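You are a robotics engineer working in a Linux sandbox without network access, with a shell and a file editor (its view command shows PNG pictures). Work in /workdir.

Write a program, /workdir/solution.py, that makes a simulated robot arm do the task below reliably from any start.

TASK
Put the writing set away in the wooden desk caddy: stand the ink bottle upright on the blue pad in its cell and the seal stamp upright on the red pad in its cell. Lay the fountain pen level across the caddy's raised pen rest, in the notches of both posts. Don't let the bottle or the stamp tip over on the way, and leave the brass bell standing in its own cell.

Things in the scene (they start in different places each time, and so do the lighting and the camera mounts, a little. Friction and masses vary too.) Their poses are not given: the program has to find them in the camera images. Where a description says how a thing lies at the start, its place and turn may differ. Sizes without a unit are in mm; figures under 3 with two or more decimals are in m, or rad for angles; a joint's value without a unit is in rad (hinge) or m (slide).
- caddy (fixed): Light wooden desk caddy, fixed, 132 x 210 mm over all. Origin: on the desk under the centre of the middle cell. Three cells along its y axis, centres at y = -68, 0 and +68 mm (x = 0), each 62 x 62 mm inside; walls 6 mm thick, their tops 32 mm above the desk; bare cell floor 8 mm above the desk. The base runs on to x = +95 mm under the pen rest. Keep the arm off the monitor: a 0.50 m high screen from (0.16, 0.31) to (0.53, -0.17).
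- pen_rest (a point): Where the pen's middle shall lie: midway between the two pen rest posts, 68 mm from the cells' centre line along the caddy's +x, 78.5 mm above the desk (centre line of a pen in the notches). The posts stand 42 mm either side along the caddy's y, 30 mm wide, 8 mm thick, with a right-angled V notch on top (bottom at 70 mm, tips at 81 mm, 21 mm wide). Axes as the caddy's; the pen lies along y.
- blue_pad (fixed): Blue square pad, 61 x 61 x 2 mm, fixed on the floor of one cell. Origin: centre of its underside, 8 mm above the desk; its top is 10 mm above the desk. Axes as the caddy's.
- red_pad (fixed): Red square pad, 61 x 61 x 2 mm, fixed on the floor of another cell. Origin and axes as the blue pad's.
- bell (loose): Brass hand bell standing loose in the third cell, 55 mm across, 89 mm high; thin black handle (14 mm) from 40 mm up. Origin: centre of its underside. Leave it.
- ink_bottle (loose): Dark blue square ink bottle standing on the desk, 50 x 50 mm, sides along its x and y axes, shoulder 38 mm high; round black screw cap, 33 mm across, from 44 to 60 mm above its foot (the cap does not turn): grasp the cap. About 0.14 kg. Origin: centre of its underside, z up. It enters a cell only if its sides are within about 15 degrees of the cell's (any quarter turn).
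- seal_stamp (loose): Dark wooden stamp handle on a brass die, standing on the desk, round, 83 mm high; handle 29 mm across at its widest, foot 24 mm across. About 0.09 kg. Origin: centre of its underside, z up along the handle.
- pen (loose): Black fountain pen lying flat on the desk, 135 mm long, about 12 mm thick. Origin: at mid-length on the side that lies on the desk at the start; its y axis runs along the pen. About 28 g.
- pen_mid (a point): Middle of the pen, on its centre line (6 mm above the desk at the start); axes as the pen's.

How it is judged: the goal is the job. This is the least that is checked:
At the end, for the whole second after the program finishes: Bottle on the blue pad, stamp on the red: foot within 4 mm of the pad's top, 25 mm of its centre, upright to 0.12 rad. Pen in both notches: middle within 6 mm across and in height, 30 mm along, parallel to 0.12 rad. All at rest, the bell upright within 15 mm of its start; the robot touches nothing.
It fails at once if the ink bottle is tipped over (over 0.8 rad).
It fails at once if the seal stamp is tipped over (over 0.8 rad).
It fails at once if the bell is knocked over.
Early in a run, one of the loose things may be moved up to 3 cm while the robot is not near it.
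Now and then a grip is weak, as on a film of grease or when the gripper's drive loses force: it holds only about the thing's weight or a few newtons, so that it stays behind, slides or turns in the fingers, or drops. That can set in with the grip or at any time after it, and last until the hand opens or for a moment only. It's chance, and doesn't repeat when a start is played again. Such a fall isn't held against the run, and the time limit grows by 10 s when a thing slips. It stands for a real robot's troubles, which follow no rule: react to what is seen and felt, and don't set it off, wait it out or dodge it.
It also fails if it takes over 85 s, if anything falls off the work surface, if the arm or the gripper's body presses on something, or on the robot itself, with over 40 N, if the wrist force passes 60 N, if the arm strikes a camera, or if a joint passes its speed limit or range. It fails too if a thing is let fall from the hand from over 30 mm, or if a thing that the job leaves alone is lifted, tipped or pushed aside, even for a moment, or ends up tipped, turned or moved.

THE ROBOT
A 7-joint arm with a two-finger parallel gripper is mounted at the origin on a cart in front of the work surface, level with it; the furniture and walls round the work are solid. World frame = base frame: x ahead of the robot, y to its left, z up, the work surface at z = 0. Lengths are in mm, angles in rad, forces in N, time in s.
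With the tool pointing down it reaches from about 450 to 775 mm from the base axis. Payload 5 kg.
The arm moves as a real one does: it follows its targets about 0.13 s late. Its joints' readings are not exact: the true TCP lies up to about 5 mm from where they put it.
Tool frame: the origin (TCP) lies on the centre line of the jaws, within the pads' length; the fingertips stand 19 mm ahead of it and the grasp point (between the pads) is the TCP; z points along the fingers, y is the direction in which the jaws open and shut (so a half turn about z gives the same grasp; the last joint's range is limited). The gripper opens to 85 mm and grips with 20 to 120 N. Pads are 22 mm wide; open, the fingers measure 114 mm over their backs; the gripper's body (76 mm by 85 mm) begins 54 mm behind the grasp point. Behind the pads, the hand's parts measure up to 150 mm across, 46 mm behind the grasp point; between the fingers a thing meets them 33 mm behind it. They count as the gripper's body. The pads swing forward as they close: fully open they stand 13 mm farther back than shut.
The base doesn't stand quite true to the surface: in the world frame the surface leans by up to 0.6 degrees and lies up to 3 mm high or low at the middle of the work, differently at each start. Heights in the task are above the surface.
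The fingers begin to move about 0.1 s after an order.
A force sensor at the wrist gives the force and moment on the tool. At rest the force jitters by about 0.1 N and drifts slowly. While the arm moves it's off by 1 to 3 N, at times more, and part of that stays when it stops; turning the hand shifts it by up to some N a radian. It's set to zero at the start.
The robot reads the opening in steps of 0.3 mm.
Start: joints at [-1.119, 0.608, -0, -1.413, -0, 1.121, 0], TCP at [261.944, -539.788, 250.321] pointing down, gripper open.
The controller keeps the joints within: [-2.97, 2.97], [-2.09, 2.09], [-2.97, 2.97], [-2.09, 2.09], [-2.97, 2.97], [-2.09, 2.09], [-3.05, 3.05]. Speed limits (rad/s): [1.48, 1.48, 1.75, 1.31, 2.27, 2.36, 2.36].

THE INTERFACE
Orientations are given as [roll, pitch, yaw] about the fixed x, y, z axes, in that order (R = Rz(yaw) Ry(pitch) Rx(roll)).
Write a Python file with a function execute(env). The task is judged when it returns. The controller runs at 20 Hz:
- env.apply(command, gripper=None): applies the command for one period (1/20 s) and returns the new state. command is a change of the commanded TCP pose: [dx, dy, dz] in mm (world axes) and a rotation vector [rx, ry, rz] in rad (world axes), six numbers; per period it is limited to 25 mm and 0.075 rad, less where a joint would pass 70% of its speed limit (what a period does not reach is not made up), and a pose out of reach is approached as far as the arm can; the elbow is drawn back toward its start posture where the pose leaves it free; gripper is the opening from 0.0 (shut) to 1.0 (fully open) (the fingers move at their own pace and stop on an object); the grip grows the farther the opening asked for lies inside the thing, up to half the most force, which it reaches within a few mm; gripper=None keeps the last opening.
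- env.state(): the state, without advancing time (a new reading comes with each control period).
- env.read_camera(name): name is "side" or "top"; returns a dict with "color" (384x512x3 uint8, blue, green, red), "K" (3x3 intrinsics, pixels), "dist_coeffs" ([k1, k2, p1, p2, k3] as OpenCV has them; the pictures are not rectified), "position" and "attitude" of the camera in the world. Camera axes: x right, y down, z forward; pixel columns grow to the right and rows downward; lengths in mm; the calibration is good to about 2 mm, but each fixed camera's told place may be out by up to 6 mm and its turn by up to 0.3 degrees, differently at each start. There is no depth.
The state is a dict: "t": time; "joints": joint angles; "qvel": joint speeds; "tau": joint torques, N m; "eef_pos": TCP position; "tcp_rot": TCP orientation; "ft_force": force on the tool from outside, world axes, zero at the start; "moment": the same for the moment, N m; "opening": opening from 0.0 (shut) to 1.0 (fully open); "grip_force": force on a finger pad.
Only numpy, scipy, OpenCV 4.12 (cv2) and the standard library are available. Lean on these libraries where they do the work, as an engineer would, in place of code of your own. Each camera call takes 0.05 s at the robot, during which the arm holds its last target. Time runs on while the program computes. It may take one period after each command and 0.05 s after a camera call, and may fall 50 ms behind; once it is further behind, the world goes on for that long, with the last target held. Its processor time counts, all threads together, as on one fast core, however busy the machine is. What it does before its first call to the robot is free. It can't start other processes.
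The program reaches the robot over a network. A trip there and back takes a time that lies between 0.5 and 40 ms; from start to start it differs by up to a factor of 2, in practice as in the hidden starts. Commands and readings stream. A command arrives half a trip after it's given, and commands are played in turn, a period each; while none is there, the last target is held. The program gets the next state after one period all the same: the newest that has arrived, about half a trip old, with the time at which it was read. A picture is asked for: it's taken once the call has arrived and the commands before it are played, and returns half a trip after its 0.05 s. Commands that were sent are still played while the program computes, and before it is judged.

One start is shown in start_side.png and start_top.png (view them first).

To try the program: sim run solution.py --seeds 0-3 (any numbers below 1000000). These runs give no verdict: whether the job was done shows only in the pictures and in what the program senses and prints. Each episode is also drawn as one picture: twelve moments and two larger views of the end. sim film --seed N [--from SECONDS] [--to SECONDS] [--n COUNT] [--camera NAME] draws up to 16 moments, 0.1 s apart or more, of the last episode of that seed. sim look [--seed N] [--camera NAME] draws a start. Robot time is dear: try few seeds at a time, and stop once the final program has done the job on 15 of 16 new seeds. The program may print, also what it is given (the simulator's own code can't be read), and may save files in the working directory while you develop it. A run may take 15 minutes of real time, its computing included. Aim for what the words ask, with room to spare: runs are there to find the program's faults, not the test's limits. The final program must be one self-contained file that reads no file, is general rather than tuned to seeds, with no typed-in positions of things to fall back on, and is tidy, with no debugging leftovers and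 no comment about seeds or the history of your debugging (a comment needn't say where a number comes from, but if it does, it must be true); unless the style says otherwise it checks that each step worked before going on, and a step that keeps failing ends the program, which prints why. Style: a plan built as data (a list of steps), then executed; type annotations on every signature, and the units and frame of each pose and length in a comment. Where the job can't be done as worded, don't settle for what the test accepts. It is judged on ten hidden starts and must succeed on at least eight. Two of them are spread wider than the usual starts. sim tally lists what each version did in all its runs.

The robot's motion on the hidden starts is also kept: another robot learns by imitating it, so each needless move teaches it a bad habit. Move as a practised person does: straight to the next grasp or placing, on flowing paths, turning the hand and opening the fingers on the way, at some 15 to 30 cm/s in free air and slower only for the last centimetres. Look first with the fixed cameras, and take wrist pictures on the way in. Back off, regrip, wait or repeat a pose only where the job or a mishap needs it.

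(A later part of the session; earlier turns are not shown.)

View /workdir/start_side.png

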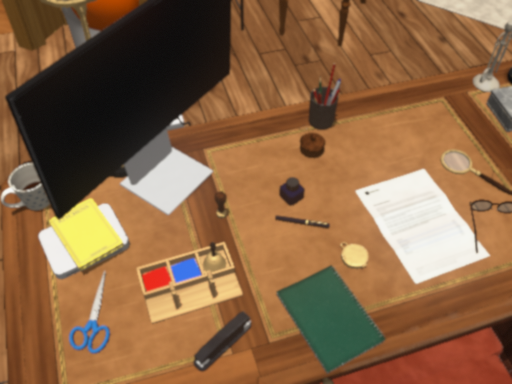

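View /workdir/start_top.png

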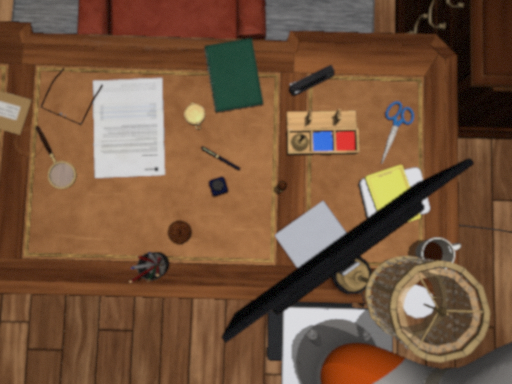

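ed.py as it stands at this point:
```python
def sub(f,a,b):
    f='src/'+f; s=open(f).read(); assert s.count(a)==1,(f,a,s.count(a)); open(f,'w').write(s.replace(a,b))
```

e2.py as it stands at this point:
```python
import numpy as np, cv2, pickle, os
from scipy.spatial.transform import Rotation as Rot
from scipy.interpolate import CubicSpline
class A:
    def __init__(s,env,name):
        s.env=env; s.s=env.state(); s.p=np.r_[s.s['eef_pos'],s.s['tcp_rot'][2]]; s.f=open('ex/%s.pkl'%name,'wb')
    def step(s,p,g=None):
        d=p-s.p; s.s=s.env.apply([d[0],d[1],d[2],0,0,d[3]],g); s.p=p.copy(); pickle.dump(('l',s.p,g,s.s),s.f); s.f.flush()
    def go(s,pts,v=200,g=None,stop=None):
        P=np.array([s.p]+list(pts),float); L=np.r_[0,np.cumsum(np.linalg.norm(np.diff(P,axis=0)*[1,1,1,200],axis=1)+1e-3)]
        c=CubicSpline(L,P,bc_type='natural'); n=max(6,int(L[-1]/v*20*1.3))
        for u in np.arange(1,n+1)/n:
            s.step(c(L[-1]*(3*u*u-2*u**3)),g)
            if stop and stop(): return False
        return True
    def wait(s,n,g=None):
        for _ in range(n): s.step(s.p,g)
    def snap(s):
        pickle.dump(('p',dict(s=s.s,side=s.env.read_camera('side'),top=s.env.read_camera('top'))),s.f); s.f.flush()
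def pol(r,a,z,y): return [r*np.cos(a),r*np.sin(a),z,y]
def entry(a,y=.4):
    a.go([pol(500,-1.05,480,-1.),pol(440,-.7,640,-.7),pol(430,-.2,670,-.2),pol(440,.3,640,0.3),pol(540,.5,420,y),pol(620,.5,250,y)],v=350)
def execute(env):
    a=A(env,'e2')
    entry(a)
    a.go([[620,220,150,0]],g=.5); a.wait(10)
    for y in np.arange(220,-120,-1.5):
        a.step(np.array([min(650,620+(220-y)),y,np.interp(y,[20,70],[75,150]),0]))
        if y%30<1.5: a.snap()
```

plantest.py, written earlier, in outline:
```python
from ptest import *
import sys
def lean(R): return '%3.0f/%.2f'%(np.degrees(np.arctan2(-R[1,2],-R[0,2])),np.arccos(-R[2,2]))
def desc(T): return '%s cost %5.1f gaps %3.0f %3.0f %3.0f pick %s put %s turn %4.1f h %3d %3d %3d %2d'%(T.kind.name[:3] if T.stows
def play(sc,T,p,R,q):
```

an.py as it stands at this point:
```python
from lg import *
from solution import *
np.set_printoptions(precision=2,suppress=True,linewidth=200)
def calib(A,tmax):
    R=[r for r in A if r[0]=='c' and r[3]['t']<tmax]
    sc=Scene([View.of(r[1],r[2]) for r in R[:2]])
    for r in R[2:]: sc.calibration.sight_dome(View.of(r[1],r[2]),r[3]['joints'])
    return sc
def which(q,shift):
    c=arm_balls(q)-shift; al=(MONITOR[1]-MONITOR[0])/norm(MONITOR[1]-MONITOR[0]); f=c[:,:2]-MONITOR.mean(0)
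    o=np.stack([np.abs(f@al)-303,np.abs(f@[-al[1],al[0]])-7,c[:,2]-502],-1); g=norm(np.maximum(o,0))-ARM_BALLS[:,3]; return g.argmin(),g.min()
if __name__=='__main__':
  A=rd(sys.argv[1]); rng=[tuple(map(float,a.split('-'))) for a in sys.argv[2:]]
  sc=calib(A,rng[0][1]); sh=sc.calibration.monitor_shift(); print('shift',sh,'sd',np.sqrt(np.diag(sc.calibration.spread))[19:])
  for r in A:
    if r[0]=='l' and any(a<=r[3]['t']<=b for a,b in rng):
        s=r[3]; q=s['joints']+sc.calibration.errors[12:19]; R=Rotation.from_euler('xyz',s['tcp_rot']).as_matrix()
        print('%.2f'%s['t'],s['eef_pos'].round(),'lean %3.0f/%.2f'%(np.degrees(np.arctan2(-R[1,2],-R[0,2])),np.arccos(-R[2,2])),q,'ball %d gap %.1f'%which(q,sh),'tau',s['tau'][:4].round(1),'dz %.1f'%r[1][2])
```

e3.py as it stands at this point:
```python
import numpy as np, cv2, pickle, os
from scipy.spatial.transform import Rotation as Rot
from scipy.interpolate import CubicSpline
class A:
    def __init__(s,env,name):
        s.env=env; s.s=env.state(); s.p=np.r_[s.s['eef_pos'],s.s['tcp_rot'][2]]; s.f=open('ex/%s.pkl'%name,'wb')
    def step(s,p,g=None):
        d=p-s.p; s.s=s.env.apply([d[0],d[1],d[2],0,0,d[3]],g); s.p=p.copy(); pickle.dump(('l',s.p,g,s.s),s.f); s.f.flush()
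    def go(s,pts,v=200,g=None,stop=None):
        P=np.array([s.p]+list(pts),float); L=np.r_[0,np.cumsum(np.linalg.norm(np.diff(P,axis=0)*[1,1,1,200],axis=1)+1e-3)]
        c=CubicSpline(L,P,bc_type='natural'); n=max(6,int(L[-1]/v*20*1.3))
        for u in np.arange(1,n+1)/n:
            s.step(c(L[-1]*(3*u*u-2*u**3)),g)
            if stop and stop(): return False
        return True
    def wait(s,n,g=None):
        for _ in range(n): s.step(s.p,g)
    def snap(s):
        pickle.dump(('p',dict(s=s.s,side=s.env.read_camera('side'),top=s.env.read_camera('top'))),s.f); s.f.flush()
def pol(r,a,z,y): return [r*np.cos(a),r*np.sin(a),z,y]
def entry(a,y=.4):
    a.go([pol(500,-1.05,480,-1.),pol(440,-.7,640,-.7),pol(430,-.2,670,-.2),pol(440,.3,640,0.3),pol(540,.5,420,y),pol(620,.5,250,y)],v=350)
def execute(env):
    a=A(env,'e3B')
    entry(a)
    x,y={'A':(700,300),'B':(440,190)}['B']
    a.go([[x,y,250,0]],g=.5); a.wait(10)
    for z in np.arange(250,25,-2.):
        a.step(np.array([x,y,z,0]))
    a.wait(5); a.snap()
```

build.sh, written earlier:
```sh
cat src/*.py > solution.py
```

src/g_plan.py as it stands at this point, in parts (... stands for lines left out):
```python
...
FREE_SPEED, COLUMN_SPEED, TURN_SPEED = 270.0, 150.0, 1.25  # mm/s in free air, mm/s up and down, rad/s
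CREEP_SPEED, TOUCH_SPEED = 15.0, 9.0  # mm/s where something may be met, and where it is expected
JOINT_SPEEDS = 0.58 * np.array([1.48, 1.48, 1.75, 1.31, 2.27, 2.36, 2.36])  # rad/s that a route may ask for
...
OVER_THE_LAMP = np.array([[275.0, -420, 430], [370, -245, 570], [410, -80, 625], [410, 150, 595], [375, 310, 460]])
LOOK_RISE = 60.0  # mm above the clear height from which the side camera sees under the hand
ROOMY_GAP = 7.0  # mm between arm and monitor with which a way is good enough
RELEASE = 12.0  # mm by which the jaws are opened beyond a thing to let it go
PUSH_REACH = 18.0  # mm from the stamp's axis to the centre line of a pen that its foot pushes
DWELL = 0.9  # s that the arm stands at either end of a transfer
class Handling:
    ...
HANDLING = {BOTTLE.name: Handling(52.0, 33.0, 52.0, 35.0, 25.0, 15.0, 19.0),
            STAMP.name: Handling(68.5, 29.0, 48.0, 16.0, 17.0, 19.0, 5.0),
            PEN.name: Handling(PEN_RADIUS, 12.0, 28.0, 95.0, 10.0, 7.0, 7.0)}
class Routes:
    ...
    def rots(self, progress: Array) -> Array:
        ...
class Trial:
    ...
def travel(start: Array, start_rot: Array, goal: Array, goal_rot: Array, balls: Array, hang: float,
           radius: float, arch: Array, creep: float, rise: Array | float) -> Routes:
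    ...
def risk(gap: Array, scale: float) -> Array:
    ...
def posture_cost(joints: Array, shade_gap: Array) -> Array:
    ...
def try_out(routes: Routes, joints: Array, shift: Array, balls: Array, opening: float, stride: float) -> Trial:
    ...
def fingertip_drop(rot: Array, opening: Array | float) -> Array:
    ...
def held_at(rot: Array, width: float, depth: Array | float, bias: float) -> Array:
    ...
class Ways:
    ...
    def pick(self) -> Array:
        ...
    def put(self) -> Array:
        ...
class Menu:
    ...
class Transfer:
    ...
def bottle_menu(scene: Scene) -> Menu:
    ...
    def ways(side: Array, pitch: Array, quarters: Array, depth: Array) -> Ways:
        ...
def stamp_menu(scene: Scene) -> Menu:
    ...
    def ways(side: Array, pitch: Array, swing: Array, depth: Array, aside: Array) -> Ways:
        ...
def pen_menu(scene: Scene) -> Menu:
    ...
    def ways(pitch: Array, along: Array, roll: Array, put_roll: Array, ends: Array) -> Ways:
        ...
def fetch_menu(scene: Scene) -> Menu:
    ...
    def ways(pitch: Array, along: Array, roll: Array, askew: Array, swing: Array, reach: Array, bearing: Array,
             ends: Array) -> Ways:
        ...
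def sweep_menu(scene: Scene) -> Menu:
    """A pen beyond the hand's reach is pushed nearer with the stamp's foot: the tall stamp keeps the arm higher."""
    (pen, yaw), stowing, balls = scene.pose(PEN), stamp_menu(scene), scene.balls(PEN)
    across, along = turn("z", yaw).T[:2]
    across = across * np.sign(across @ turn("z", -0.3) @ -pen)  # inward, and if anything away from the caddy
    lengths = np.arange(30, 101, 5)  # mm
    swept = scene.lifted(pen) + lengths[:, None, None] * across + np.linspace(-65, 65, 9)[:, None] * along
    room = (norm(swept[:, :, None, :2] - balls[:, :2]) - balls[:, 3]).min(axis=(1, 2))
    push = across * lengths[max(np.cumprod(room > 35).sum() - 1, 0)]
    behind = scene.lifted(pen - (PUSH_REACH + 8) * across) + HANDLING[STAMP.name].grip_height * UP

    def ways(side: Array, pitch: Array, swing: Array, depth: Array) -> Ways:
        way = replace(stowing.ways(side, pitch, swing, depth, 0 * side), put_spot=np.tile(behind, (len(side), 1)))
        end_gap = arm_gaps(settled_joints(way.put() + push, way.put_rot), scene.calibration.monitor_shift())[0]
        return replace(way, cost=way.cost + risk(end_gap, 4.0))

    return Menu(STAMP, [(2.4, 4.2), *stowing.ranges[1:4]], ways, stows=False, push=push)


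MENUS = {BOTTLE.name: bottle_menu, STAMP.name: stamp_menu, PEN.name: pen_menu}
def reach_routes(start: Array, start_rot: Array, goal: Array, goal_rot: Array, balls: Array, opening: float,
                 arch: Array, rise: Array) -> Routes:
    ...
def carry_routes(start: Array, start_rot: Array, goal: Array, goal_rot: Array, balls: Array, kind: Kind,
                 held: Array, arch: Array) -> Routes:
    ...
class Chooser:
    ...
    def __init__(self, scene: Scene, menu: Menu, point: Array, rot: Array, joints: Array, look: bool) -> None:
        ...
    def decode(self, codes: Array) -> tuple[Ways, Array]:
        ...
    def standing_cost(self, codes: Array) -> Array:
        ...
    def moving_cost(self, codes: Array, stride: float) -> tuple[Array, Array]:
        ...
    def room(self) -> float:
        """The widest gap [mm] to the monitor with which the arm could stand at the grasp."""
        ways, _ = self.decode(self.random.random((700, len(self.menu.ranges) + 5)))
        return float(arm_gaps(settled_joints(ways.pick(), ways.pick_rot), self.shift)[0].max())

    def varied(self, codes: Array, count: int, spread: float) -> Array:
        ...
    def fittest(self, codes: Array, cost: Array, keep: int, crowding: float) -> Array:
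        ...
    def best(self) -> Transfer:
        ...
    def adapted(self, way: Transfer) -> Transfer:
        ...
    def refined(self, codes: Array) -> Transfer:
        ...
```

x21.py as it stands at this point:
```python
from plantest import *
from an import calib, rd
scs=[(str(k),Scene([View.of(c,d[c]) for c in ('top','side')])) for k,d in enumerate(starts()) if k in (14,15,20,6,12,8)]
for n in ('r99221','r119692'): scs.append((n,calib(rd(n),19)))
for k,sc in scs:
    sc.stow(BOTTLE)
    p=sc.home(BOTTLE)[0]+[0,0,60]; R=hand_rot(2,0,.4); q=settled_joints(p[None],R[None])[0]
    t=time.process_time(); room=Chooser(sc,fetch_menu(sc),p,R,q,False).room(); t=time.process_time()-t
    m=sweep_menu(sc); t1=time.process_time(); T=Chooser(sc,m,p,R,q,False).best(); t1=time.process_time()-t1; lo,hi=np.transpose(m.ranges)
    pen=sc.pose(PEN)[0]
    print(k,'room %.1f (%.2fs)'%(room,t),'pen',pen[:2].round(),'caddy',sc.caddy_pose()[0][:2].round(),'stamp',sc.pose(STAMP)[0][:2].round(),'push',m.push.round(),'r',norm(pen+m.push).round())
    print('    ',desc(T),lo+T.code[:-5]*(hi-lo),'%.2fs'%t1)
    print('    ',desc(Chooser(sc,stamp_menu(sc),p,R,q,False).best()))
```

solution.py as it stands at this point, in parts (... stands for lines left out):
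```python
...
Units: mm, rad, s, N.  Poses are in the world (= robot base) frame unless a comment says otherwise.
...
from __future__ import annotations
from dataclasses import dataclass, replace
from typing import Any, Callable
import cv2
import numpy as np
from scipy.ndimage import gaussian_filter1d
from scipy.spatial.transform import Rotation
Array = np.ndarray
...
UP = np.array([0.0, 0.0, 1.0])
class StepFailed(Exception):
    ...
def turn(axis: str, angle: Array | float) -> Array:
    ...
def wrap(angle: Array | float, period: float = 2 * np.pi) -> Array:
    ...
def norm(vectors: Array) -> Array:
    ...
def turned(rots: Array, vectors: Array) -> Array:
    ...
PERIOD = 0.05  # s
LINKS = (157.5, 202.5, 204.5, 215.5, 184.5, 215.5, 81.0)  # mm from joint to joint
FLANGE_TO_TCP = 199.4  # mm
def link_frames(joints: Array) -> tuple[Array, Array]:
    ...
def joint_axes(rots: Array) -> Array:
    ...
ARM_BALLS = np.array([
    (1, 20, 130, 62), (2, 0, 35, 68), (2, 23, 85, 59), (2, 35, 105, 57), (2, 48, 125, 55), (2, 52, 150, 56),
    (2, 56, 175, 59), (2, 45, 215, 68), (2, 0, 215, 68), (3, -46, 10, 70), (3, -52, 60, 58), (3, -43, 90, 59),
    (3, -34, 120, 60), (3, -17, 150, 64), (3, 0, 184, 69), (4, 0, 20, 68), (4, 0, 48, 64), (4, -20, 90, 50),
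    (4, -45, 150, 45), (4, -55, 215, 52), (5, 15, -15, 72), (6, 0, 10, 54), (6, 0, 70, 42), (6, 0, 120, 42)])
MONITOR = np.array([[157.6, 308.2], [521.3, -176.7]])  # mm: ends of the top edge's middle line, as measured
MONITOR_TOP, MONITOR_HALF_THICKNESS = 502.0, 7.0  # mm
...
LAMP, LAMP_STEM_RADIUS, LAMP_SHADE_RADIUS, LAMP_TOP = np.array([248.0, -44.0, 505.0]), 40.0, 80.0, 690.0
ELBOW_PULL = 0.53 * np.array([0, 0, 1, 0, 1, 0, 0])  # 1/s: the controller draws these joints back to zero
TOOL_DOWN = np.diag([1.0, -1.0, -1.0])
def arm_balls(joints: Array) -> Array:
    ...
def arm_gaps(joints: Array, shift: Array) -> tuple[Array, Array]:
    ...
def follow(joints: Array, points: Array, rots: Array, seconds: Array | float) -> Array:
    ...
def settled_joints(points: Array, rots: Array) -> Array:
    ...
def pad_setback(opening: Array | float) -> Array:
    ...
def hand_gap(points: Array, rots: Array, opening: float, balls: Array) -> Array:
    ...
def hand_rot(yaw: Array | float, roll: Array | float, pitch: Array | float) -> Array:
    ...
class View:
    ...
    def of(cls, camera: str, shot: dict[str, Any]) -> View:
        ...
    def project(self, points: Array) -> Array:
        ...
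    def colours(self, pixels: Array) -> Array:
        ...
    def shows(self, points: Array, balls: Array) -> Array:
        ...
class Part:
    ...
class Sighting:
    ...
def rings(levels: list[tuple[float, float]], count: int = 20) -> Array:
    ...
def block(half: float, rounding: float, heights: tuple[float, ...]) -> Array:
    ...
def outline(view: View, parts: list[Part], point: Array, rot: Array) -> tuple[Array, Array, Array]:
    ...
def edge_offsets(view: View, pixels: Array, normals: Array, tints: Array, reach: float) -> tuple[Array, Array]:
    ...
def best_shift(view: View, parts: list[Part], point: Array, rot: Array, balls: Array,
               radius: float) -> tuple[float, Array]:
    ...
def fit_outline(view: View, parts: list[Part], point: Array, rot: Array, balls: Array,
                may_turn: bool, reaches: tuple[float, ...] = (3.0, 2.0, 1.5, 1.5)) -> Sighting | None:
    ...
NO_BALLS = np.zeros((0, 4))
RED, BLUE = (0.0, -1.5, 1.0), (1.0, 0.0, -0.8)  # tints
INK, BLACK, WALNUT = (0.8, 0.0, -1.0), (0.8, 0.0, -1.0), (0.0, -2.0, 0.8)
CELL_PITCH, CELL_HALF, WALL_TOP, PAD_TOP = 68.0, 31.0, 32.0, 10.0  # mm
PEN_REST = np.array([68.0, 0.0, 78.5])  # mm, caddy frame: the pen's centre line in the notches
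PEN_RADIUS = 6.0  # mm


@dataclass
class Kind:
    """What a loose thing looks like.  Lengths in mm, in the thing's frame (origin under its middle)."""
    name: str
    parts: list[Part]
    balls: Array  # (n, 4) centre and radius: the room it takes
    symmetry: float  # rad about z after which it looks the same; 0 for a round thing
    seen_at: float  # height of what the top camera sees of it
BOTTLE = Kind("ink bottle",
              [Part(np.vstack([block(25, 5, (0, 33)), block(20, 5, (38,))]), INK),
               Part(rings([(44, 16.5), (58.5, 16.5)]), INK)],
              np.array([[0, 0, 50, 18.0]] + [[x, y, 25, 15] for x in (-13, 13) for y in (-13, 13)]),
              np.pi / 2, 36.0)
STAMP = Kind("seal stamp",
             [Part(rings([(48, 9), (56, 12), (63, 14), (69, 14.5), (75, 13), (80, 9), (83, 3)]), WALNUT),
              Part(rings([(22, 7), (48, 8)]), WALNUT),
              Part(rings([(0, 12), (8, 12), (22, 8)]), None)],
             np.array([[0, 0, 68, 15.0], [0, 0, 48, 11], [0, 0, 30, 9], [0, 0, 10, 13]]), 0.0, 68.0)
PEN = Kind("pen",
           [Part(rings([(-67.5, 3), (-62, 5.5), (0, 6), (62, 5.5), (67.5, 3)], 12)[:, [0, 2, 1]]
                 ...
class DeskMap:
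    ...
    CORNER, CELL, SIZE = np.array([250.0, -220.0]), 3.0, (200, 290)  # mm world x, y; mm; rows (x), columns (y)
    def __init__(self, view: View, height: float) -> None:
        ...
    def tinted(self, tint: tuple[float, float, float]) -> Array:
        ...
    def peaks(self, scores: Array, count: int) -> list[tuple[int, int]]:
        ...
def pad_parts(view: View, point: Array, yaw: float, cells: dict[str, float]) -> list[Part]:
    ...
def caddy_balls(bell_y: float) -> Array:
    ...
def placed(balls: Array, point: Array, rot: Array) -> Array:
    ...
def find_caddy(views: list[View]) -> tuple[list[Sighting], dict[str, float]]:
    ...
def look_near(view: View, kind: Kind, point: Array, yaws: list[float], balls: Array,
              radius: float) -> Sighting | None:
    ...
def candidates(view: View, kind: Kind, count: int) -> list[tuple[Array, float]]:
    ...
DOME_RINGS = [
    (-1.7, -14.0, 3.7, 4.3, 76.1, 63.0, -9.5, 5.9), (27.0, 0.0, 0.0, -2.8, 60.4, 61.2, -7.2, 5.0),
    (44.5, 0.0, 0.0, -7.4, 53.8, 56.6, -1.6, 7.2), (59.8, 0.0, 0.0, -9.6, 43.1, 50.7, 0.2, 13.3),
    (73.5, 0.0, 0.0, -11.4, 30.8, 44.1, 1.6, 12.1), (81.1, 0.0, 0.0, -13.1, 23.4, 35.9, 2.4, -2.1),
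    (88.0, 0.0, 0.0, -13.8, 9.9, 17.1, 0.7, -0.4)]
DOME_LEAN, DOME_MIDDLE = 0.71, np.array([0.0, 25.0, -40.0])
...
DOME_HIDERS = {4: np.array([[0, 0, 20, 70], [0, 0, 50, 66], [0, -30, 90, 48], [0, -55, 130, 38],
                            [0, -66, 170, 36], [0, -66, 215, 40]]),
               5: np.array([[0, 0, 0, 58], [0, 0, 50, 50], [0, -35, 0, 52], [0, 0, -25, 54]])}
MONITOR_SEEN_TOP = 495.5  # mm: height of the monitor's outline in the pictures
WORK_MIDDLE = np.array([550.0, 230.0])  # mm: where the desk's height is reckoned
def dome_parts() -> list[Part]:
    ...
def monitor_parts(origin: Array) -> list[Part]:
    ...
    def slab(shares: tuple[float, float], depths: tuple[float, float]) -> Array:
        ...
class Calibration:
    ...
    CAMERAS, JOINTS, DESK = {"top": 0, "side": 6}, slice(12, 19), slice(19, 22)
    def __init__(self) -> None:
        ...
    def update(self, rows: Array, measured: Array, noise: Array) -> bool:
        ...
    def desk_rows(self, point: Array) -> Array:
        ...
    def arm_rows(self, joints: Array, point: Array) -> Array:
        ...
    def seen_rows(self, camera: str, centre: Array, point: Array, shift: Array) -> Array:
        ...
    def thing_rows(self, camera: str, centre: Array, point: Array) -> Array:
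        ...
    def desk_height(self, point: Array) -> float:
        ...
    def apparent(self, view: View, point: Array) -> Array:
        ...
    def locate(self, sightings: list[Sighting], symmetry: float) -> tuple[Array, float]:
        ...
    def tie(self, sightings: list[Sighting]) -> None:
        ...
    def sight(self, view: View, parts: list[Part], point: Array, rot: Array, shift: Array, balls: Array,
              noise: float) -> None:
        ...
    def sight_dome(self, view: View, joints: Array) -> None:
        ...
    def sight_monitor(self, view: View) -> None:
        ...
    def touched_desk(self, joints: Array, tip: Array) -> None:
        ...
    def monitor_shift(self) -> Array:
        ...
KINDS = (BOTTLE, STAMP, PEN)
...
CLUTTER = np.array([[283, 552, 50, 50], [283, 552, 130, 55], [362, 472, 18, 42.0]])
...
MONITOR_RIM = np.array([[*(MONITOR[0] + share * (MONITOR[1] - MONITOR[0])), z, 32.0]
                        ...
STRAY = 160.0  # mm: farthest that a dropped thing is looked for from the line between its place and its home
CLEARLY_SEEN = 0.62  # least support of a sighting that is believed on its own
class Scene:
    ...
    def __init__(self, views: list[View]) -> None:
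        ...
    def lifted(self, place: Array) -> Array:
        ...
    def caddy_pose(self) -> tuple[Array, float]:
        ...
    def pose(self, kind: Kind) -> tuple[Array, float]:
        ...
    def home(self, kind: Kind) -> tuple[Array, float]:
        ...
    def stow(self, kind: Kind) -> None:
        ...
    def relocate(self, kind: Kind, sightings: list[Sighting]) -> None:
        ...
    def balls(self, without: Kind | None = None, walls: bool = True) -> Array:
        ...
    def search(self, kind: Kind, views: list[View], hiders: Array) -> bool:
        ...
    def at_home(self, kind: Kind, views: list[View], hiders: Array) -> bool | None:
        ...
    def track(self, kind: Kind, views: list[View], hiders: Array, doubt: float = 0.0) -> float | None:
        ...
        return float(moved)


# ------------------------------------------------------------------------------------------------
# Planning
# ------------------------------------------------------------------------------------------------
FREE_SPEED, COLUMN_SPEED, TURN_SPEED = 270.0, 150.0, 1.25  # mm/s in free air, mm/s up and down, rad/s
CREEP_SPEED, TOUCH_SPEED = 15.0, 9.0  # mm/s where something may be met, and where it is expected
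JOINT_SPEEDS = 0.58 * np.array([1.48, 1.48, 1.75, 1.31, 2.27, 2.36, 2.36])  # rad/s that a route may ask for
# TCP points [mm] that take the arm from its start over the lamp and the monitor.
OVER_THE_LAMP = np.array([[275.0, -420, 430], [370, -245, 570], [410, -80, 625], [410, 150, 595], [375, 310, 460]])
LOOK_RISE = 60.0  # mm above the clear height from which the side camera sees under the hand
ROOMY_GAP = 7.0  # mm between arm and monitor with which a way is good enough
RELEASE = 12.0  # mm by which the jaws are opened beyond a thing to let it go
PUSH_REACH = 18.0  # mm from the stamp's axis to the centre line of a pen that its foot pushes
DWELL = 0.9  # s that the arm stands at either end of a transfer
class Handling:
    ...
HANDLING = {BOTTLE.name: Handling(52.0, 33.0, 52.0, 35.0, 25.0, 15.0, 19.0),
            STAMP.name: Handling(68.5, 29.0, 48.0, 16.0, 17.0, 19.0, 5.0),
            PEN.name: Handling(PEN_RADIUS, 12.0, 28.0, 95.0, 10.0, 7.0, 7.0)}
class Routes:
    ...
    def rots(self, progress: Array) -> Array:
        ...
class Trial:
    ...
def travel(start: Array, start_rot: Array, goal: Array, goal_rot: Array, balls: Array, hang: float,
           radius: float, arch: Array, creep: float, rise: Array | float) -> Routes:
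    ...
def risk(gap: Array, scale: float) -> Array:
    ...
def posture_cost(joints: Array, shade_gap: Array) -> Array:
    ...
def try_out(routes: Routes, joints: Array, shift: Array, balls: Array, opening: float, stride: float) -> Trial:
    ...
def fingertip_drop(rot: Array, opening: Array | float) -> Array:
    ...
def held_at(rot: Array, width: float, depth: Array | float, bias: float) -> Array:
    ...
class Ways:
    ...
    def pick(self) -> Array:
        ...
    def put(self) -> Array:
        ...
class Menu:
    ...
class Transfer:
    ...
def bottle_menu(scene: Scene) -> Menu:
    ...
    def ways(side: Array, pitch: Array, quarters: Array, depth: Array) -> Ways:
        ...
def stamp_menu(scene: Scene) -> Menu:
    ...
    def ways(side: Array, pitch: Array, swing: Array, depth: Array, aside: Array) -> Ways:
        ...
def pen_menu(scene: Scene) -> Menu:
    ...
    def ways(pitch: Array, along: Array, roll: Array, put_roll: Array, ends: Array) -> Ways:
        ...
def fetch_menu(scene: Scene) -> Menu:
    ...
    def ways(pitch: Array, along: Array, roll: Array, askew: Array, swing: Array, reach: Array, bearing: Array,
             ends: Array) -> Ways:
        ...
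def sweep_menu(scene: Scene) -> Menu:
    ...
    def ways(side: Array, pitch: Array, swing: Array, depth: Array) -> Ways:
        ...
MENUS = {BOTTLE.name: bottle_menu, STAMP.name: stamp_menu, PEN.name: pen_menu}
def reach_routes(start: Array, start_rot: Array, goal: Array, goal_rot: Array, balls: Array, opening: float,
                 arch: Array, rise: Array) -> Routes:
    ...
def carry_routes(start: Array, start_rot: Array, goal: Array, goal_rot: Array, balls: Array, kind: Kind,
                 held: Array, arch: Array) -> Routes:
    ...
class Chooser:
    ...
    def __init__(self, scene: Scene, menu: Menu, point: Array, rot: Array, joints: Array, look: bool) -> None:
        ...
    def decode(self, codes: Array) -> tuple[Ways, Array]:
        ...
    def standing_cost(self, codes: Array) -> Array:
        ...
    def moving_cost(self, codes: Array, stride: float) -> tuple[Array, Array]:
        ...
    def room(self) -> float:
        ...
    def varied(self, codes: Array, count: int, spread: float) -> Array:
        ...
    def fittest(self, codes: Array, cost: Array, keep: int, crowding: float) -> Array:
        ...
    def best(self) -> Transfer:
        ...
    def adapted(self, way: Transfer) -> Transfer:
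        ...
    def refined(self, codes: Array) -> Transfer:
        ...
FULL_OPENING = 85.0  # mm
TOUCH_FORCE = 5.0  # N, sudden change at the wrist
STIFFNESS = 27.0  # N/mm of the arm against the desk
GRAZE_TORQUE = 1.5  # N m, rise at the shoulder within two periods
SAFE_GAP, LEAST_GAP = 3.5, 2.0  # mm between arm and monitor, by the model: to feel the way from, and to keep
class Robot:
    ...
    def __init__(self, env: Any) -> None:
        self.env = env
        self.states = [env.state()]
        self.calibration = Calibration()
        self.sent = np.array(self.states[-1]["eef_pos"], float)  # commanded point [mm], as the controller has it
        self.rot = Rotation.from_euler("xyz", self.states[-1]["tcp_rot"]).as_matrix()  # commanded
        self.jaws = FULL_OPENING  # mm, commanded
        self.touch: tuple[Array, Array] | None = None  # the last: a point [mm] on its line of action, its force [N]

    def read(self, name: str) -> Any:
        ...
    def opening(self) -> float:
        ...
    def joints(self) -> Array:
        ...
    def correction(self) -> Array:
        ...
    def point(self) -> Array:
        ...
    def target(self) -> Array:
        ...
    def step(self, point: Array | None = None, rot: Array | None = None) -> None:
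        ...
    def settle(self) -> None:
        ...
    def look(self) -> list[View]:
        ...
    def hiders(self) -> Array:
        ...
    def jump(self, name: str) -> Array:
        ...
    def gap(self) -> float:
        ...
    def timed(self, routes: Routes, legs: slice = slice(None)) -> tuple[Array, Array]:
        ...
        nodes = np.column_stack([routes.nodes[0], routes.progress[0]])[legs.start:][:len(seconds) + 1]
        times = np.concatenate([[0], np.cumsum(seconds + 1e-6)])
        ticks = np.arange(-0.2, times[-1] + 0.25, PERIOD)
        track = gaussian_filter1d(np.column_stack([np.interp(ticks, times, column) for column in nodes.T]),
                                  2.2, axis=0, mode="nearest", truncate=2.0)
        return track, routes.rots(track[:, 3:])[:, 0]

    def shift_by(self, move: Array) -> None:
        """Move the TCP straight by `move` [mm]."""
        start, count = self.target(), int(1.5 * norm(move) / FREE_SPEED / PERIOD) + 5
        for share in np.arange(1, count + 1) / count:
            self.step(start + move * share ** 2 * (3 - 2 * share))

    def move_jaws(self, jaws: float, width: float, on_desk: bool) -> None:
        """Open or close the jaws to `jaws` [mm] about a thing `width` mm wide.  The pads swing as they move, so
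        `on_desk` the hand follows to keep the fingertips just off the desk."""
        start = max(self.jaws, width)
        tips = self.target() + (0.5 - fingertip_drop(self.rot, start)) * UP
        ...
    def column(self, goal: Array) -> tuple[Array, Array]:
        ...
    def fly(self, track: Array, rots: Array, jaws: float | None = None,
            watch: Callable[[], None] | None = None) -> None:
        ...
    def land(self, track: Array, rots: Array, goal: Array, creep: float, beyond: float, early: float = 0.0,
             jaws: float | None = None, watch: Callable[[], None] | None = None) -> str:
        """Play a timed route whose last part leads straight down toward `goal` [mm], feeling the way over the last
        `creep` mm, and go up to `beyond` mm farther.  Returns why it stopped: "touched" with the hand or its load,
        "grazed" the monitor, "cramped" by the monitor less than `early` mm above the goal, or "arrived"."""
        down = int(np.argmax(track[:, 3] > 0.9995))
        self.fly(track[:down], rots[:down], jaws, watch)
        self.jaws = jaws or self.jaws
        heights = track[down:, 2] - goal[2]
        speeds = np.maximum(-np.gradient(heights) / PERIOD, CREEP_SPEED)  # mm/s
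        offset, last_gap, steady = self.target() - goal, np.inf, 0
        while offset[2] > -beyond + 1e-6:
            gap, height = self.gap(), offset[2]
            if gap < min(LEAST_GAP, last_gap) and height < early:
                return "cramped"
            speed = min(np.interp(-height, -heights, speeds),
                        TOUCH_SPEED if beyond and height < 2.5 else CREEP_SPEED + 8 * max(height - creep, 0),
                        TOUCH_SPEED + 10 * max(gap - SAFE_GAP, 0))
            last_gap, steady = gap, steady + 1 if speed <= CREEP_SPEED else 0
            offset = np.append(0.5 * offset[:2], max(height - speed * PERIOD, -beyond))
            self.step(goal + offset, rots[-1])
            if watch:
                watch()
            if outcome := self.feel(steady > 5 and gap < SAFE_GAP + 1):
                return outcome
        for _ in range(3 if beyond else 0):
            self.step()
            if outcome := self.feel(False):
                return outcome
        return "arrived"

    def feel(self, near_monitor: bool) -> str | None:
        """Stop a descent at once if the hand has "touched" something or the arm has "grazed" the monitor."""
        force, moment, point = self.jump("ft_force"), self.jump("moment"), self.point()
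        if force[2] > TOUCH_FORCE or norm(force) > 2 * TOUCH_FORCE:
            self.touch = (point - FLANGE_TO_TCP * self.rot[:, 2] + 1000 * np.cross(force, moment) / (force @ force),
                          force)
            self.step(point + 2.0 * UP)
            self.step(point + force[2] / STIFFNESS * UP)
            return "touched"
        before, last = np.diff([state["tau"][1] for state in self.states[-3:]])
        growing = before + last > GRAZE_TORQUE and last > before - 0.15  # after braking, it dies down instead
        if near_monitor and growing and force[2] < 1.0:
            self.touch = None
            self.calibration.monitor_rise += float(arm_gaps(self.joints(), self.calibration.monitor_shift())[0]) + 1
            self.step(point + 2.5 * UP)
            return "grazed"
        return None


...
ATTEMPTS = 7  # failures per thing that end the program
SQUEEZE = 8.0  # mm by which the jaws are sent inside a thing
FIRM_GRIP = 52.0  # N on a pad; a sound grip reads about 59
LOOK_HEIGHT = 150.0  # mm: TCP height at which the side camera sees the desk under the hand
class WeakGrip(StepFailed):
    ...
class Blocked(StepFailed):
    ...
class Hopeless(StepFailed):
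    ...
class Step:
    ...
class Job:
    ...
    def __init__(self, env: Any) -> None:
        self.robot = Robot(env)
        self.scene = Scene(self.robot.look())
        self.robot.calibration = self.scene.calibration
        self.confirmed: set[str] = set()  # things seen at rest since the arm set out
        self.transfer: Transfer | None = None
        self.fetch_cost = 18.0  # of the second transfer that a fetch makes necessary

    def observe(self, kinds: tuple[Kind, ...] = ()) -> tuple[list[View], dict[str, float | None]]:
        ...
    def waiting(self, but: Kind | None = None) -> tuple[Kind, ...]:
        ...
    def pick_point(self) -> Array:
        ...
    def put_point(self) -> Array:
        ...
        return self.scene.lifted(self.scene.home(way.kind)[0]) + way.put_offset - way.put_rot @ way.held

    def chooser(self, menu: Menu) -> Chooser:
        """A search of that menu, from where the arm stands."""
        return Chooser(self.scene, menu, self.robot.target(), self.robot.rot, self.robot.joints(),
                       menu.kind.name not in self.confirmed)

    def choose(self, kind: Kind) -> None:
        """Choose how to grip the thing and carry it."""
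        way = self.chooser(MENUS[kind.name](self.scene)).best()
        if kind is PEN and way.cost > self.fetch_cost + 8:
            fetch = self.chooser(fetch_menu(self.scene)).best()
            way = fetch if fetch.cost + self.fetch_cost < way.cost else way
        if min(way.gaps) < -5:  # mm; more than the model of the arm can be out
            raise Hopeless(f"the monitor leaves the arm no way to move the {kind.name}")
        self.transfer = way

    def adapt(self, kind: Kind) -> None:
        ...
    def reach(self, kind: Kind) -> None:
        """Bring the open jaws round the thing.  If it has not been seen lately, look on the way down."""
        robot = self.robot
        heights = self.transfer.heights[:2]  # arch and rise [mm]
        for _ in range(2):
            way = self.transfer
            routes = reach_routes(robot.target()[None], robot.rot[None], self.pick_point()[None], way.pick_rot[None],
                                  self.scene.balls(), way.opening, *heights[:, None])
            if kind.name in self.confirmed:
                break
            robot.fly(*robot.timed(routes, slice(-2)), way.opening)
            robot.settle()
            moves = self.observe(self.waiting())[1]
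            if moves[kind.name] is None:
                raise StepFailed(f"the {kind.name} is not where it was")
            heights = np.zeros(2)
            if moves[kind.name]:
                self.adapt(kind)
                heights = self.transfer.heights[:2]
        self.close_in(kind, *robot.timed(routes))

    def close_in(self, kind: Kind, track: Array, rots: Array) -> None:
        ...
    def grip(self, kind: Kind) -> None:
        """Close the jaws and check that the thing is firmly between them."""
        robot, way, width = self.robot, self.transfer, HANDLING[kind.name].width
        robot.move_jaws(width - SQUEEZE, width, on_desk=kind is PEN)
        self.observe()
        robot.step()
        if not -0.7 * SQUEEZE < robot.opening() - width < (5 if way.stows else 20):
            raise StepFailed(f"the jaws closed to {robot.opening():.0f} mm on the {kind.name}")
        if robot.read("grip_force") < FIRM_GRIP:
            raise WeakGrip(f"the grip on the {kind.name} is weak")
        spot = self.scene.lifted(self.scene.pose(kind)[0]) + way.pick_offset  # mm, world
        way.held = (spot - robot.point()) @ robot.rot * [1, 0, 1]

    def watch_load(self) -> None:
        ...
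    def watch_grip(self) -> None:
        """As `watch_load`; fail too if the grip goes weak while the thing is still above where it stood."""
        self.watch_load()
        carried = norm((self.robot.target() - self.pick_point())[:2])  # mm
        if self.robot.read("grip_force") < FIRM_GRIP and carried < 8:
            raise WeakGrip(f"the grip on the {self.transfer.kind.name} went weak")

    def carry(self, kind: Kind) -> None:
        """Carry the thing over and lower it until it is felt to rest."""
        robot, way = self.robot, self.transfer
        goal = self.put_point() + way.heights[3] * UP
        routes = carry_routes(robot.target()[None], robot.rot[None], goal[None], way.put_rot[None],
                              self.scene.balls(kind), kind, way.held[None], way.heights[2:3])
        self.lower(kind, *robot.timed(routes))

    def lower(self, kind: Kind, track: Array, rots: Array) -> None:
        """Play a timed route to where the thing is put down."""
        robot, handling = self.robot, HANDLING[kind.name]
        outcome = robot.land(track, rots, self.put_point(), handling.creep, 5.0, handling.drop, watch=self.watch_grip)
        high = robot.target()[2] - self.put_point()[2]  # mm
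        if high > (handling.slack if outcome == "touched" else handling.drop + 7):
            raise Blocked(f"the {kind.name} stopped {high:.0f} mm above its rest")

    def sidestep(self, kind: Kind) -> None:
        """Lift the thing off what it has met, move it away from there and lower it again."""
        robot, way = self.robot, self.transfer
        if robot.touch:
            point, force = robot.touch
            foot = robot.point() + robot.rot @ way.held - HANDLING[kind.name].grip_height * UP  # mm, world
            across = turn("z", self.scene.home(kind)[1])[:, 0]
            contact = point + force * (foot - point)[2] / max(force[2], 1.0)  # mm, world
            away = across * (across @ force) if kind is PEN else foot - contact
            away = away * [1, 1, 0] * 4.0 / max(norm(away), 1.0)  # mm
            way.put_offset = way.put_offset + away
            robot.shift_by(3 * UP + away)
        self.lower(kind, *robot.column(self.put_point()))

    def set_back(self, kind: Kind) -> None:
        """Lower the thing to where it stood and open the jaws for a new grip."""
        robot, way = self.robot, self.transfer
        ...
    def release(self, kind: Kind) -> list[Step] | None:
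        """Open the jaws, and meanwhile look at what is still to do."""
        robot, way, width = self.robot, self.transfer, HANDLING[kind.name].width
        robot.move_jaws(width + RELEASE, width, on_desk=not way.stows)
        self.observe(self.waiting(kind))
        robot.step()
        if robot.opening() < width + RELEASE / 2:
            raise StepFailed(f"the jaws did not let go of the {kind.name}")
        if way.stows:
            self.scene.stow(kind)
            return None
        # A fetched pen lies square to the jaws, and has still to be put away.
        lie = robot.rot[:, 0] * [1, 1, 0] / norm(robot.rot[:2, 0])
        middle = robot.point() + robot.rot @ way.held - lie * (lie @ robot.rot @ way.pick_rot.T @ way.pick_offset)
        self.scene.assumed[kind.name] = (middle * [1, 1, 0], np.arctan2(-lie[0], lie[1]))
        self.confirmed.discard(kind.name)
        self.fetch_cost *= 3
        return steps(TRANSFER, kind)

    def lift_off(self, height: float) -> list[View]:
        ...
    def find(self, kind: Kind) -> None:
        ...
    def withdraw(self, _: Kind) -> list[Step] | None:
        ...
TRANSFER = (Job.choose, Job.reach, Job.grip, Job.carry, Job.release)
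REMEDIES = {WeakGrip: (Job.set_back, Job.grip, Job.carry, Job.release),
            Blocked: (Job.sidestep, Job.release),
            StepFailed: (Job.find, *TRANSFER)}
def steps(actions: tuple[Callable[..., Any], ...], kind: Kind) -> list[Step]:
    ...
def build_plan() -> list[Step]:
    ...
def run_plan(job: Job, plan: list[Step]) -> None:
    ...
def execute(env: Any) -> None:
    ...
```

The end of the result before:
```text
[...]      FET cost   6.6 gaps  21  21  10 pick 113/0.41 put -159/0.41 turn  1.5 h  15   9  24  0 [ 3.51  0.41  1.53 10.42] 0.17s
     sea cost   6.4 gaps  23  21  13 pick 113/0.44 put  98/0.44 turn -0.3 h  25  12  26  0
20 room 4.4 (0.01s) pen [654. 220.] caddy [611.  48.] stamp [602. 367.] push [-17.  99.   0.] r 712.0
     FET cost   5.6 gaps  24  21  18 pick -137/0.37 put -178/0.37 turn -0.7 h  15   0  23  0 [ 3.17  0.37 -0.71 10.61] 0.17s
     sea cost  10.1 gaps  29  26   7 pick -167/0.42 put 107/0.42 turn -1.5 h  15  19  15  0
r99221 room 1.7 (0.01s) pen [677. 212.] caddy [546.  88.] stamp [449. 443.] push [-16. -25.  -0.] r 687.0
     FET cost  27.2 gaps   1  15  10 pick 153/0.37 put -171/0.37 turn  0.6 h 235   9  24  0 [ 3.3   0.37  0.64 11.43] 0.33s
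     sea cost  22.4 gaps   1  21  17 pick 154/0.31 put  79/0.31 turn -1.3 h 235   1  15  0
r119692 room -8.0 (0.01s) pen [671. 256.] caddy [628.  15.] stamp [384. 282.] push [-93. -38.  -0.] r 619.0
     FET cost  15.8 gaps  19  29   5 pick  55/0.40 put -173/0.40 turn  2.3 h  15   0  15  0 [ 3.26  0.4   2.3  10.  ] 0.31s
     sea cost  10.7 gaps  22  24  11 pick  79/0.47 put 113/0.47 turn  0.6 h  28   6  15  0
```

```bash
cd /workdir && cat > /tmp/e2.py <<'E'
import sys; sys.path.insert(0,'/workdir')
from ed import sub
sub('g_plan.py','''        ways, _ = self.decode(self.random.random((700, len(self.menu.ranges) + 5)))
        return float(arm_gaps(settled_joints(ways.pick(), ways.pick_rot), self.shift)[0].max())
''','''        codes = self.random.random((300, len(self.menu.ranges) + 5))
        for _ in range(4):
            ways = self.decode(codes)[0]
            gaps = arm_gaps(settled_joints(ways.pick(), ways.pick_rot), self.shift)[0]
            codes = self.varied(codes[np.argsort(-gaps)[:10]], 150, 0.1)
        return float(gaps.max())
''')
sub('g_plan.py','''    lengths = np.arange(30, 101, 5)  # mm''','''    lengths = np.arange(0, 101, 5)  # mm''')
sub('g_plan.py','''room > 35).sum()''','''room > 25).sum()''')
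E
python3 /tmp/e2.py && sh build.sh && cat > x22.py <<'E'
from plantest import *
from an import calib, rd
scs=[(str(k),Scene([View.of(c,d[c]) for c in ('top','side')])) for k,d in enumerate(starts()) if k in (14,15,20,6,12,8,19,1)]
for n in ('r99221','r119692'): scs.append((n,calib(rd(n),19)))
for k,sc in scs:
    sc.stow(BOTTLE)
    p=sc.home(BOTTLE)[0]+[0,0,60]; R=hand_rot(2,0,.4); q=settled_joints(p[None],R[None])[0]
    t=time.process_time(); room=Chooser(sc,fetch_menu(sc),p,R,q,False).room(); t=time.process_time()-t
    m=sweep_menu(sc); pen,yaw=sc.pose(PEN)
    sc.stow(STAMP);p=sc.home(STAMP)[0]+[0,0,75]; q=settled_joints(p[None],R[None])[0]
    print(k,'room %.1f (%.2fs)'%(room,t),'pen',pen[:2].round(),'push',m.push.round(),'r',norm(pen+m.push).round())
    print('    ',desc(Chooser(sc,pen_menu(sc),p,R,q,False).best()))
    print('    ',desc(Chooser(sc,fetch_menu(sc),p,R,q,False).best()))
    sc.assumed[PEN.name]=(pen+m.push*(1-8/max(norm(m.push),8)),yaw)
    print('  > ',desc(Chooser(sc,pen_menu(sc),p,R,q,False).best()))
E
OMP_NUM_THREADS=1 python3 x22.py
```

```text
1 room 12.6 (0.02s) pen [615. 263.] push [-30. -27.  -0.] r 631.0
     pen cost  14.4 gaps  14   8  18 pick -173/0.36 put 141/0.23 turn -0.3 h  15   1  25  0
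     FET cost  11.1 gaps  15   9  20 pick -161/0.24 put -179/0.24 turn -0.3 h  15   4  36  0
  >  pen cost  22.5 gaps  16   2  25 pick 158/0.27 put 125/0.25 turn -0.3 h  26   0  48  0
6 room 6.8 (0.02s) pen [658. 232.] push [-30. -34.  -0.] r 659.0
     pen cost  22.0 gaps   9   2   9 pick -167/0.36 put 148/0.34 turn -0.7 h  22   1  17  0
     FET cost  13.3 gaps  12   7  13 pick -168/0.33 put 176/0.33 turn -0.3 h  17   0  50  0
  >  pen cost  14.9 gaps  15   6   9 pick 178/0.32 put 149/0.40 turn -0.7 h  15  16  15  0
8 room 16.0 (0.02s) pen [609. 352.] push [-52.  86.   0.] r 709.0
     pen cost  10.9 gaps  14   6  11 pick -160/0.38 put 143/0.46 turn -1.8 h  15   0  15  0
     FET cost   8.5 gaps  10   9  12 pick -179/0.34 put 172/0.34 turn -0.2 h  15  51  15  0
  >  pen cost  10.4 gaps  12   7  13 pick -144/0.38 put 145/0.48 turn -1.8 h  22   0  41  0
12 room 14.6 (0.02s) pen [576. 400.] push [-18. -36.  -0.] r 666.0
     pen cost  14.5 gaps  28   4  18 pick -152/0.36 put 145/0.35 turn -1.1 h  15   0  15  0
     FET cost  12.3 gaps  19   9  17 pick -130/0.31 put -156/0.31 turn -0.5 h  17   6  17  0
  >  pen cost   8.3 gaps  30   9  21 pick -158/0.29 put 149/0.35 turn -1.1 h  15   0  23  0
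14 room -1.8 (0.02s) pen [666. 263.] push [-67. -19.  -0.] r 646.0
     pen cost 166.6 gaps  12  -8  10 pick -142/0.32 put 167/0.22 turn -3.0 h  21  28  75  0
     FET cost  68.4 gaps   6  -1   5 pick -150/0.46 put -170/0.46 turn -0.4 h  39  88  23  0
  >  pen cost  14.9 gaps  20   6  10 pick -157/0.20 put -172/0.13 turn -3.0 h  15   8  26  0
15 room 2.8 (0.02s) pen [575. 427.] push [-87. -50.  -0.] r 617.0
     pen cost 290.9 gaps   9 -12  -2 pick -137/0.31 put -162/0.20 turn -0.6 h  25  25  48  7
     FET cost  43.5 gaps   8   1  10 pick -132/0.47 put -161/0.47 turn -0.5 h  22  12  71  0
  >  pen cost   9.3 gaps   8  10  20 pick 160/0.29 put 139/0.35 turn -0.6 h  15   2  15  0
19 room 10.5 (0.02s) pen [609. 253.] push [-99.  12.   0.] r 574.0
     pen cost  16.9 gaps  14   8   8 pick -163/0.28 put 171/0.29 turn -2.7 h  19   4  56  0
     FET cost  15.1 gaps  16   7  12 pick -153/0.30 put 170/0.30 turn -0.7 h  29  20  55  0
  >  pen cost  18.7 gaps  13   8   6 pick -83/0.13 put 167/0.27 turn -2.8 h  19   0  64  0
20 room 9.3 (0.02s) pen [654. 220.] push [-17.  99.   0.] r 712.0
     pen cost  67.6 gaps   6  -1   1 pick -176/0.23 put 148/0.46 turn -1.7 h  59   0  25  5
     FET cost  15.8 gaps   8   7  14 pick -171/0.30 put 168/0.30 turn -0.4 h  23   5  15  0
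  >  pen cost 101.0 gaps   9  -3  -1 pick -141/0.32 put 142/0.47 turn -1.7 h 164   0 142  0
r99221 room 3.7 (0.02s) pen [677. 212.] push [-18. -30.  -0.] r 683.0
     pen cost  51.6 gaps   5  -1  11 pick -172/0.42 put 135/0.47 turn -1.1 h  19   0  15  0
     FET cost  24.3 gaps  11   3  11 pick -172/0.34 put 157/0.34 turn -0.5 h  33  65  41  0
  >  pen cost  49.0 gaps   8   1   6 pick 180/0.41 put 126/0.45 turn -1.1 h  17   1  18  0
r119692 room -4.8 (0.02s) pen [671. 256.] push [-93. -38.  -0.] r 619.0
     pen cost 634.9 gaps   8 -26  -5 pick 179/0.32 put 166/0.28 turn -0.2 h  59  36 111  7
     FET cost 103.8 gaps   4  -4   8 pick -161/0.40 put 170/0.40 turn -0.5 h  16   0  15  0
  >  pen cost  20.2 gaps  13   5   7 pick 163/0.36 put 141/0.29 turn -0.2 h  15   0  17  0
```

```bash
cd /workdir && cat > /tmp/e3.py <<'E'
import sys; sys.path.insert(0,'/workdir')
from ed import sub
sub('g_plan.py','''

MENUS = {''','''

def onward_menu(scene: Scene, rot: Array, held: Array) -> Menu:
    """The stamp is in the hand already, whose rotation is `rot`, at `held` [mm, tool frame]."""
    stowing = stamp_menu(scene)

    def ways(swing: Array, aside: Array) -> Ways:
        zeros = np.zeros(len(swing))
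        return replace(stowing.ways(zeros, zeros, zeros, zeros + 20, aside), pick_rot=turn("z", zeros) @ rot,
                       put_rot=turn("z", swing) @ rot, held=np.tile(held, (len(swing), 1)))

    return Menu(STAMP, [(-3.0, 1.0), stowing.ranges[4]], ways)


MENUS = {''')
sub('g_plan.py','''CREEP_SPEED, TOUCH_SPEED = 15.0, 9.0  # mm/s where something may be met, and where it is expected
''','''CREEP_SPEED, TOUCH_SPEED = 15.0, 9.0  # mm/s where something may be met, and where it is expected
PUSH_SPEED = 85.0  # mm/s
''')
sub('h_robot.py','''    def shift_by(self, move: Array) -> None:
        """Move the TCP straight by `move` [mm]."""
        start, count = self.target(), int(1.5 * norm(move) / FREE_SPEED / PERIOD) + 5
        for share in np.arange(1, count + 1) / count:
            self.step(start + move * share ** 2 * (3 - 2 * share))
''','''    def shift_by(self, move: Array, speed: float = FREE_SPEED, stop: Callable[[], bool] | None = None) -> bool:
        """Move the TCP straight by `move` [mm], at up to `speed` [mm/s]; False if `stop` cut that short."""
        start, count = self.target(), int(1.5 * norm(move) / speed / PERIOD) + 5
        for share in np.arange(1, count + 1) / count:
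            self.step(start + move * share ** 2 * (3 - 2 * share))
            if stop and stop():
                return False
        return True
''')
sub('h_robot.py','''        down = int(np.argmax(track[:, 3] > 0.9995))
''','''        self.touch, down = None, int(np.argmax(track[:, 3] > 0.9995))
''')
sub('h_robot.py','''            self.touch = None
            self.calibration.monitor_rise''','''            self.calibration.monitor_rise''')
sub('h_robot.py','''# the last: a point [mm] on its line of action, its force [N]''','''# of the last landing: a point [mm] on the line of its force [N]''')
sub('i_job.py','''        self.fetch_cost = 18.0  # of the second transfer that a fetch makes necessary
''','''        self.fetch_cost = 18.0  # of the second transfer that a fetch makes necessary
        self.sweeps_left = 2
''')
sub('i_job.py','''        way = self.chooser(MENUS[kind.name](self.scene)).best()
        if kind is PEN and''','''        way = self.sweeping_way() if kind is STAMP else None
        way = way or self.chooser(MENUS[kind.name](self.scene)).best()
        if kind is PEN and''')
sub('i_job.py','''    def choose(self, kind: Kind) -> None:''','''    def sweeping_way(self) -> Transfer | None:
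        """A way to push the pen nearer with the stamp, if the monitor keeps the hand from the pen and there is one."""
        if not self.sweeps_left or PEN not in self.waiting() or self.chooser(fetch_menu(self.scene)).room() > SAFE_GAP:
            return None
        way = self.chooser(sweep_menu(self.scene)).best()
        return way if norm(way.push) > 20 and min(way.gaps) > 0 else None

    def choose(self, kind: Kind) -> None:''')
sub('i_job.py','''    def carry(self, kind: Kind) -> None:''','''    def carry(self, kind: Kind) -> list[Step] | None:''')
sub('i_job.py','''        self.lower(kind, *robot.timed(routes))

''','''        self.lower(kind, *robot.timed(routes))
        return None if way.push is None else [Step(Job.sweep, kind)]

    def sweep(self, kind: Kind) -> list[Step] | None:
        """Push the pen nearer with the stamp's foot, held just off the desk, and take the stamp on to its cell.
        If the push meets resistance, or the grip is weak or does not suit the cell, put the stamp down instead."""
        robot, scene, way = self.robot, self.scene, self.transfer
        self.sweeps_left -= 1
        if robot.touch:
            robot.shift_by(2.5 * UP)
        start, heading = robot.target(), way.push / norm(way.push)
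        pushed = robot.shift_by(way.push, PUSH_SPEED, lambda: (robot.read("grip_force") < FIRM_GRIP
                                                               or robot.jump("ft_force") @ heading < -TOUCH_FORCE))
        way.put_offset = way.put_offset + robot.target() - start
        foot = (robot.target() + robot.rot @ way.held) * [1, 1, 0]  # place [mm]
        scene.assumed[PEN.name] = (foot + PUSH_REACH * heading, scene.pose(PEN)[1])
        self.confirmed.discard(PEN.name)
        if pushed:
            scene.assumed[kind.name] = (foot, 0.0)
            onward = self.chooser(onward_menu(scene, robot.rot, way.held)).best()
            if np.allclose(onward.pick_rot, robot.rot) and min(onward.gaps) > SAFE_GAP and onward.cost < 25:
                self.transfer = onward
                return [Step(Job.carry, kind)]
        self.lower(kind, *robot.column(self.put_point()))
        return None

''')
sub('i_job.py','''(5 if way.stows else 20):''','''(20 if kind is PEN and not way.stows else 5):''')
sub('i_job.py','''on_desk=not way.stows)''','''on_desk=kind is PEN and not way.stows)''')
sub('i_job.py','''        # A fetched pen lies square to the jaws, and has still to be put away.''','''        # The thing has still to be put away; a pen lies square to the jaws.''')
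sub('i_job.py','''        self.fetch_cost *= 3
''','''        self.fetch_cost *= 3 if kind is PEN else 1
''')
sub('i_job.py','''            moves = self.observe(self.waiting())[1]
            if moves[kind.name] is None:
                raise StepFailed(f"the {kind.name} is not where it was")
            heights = np.zeros(2)
            if moves[kind.name]:
''','''            before = self.scene.pose(kind)[0]
            views, moves = self.observe(self.waiting())
            if moves[kind.name] is None:
                if not self.scene.search(kind, views, robot.hiders()):
                    raise StepFailed(f"the {kind.name} is not where it was")
                self.confirmed.add(kind.name)
                moves[kind.name] = norm(self.scene.pose(kind)[0] - before)
            heights = np.zeros(2)
            if moves[kind.name]:
''')
E
python3 /tmp/e3.py && sed -i "s/'sidestep', 'withdraw'): _wrap/'sidestep', 'withdraw', 'sweep'): _wrap/; s/'sidestep','find','withdraw')/'sidestep','find','withdraw','sweep')/; s/if name in ('choose', 'adapt') and T/if name in ('choose', 'adapt', 'sweep') and T/" dev_tail.txt && grep -n "class Kind" -B1 solution.py && sh build.sh
```

```text
352-@dataclass
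353:class Kind:
```

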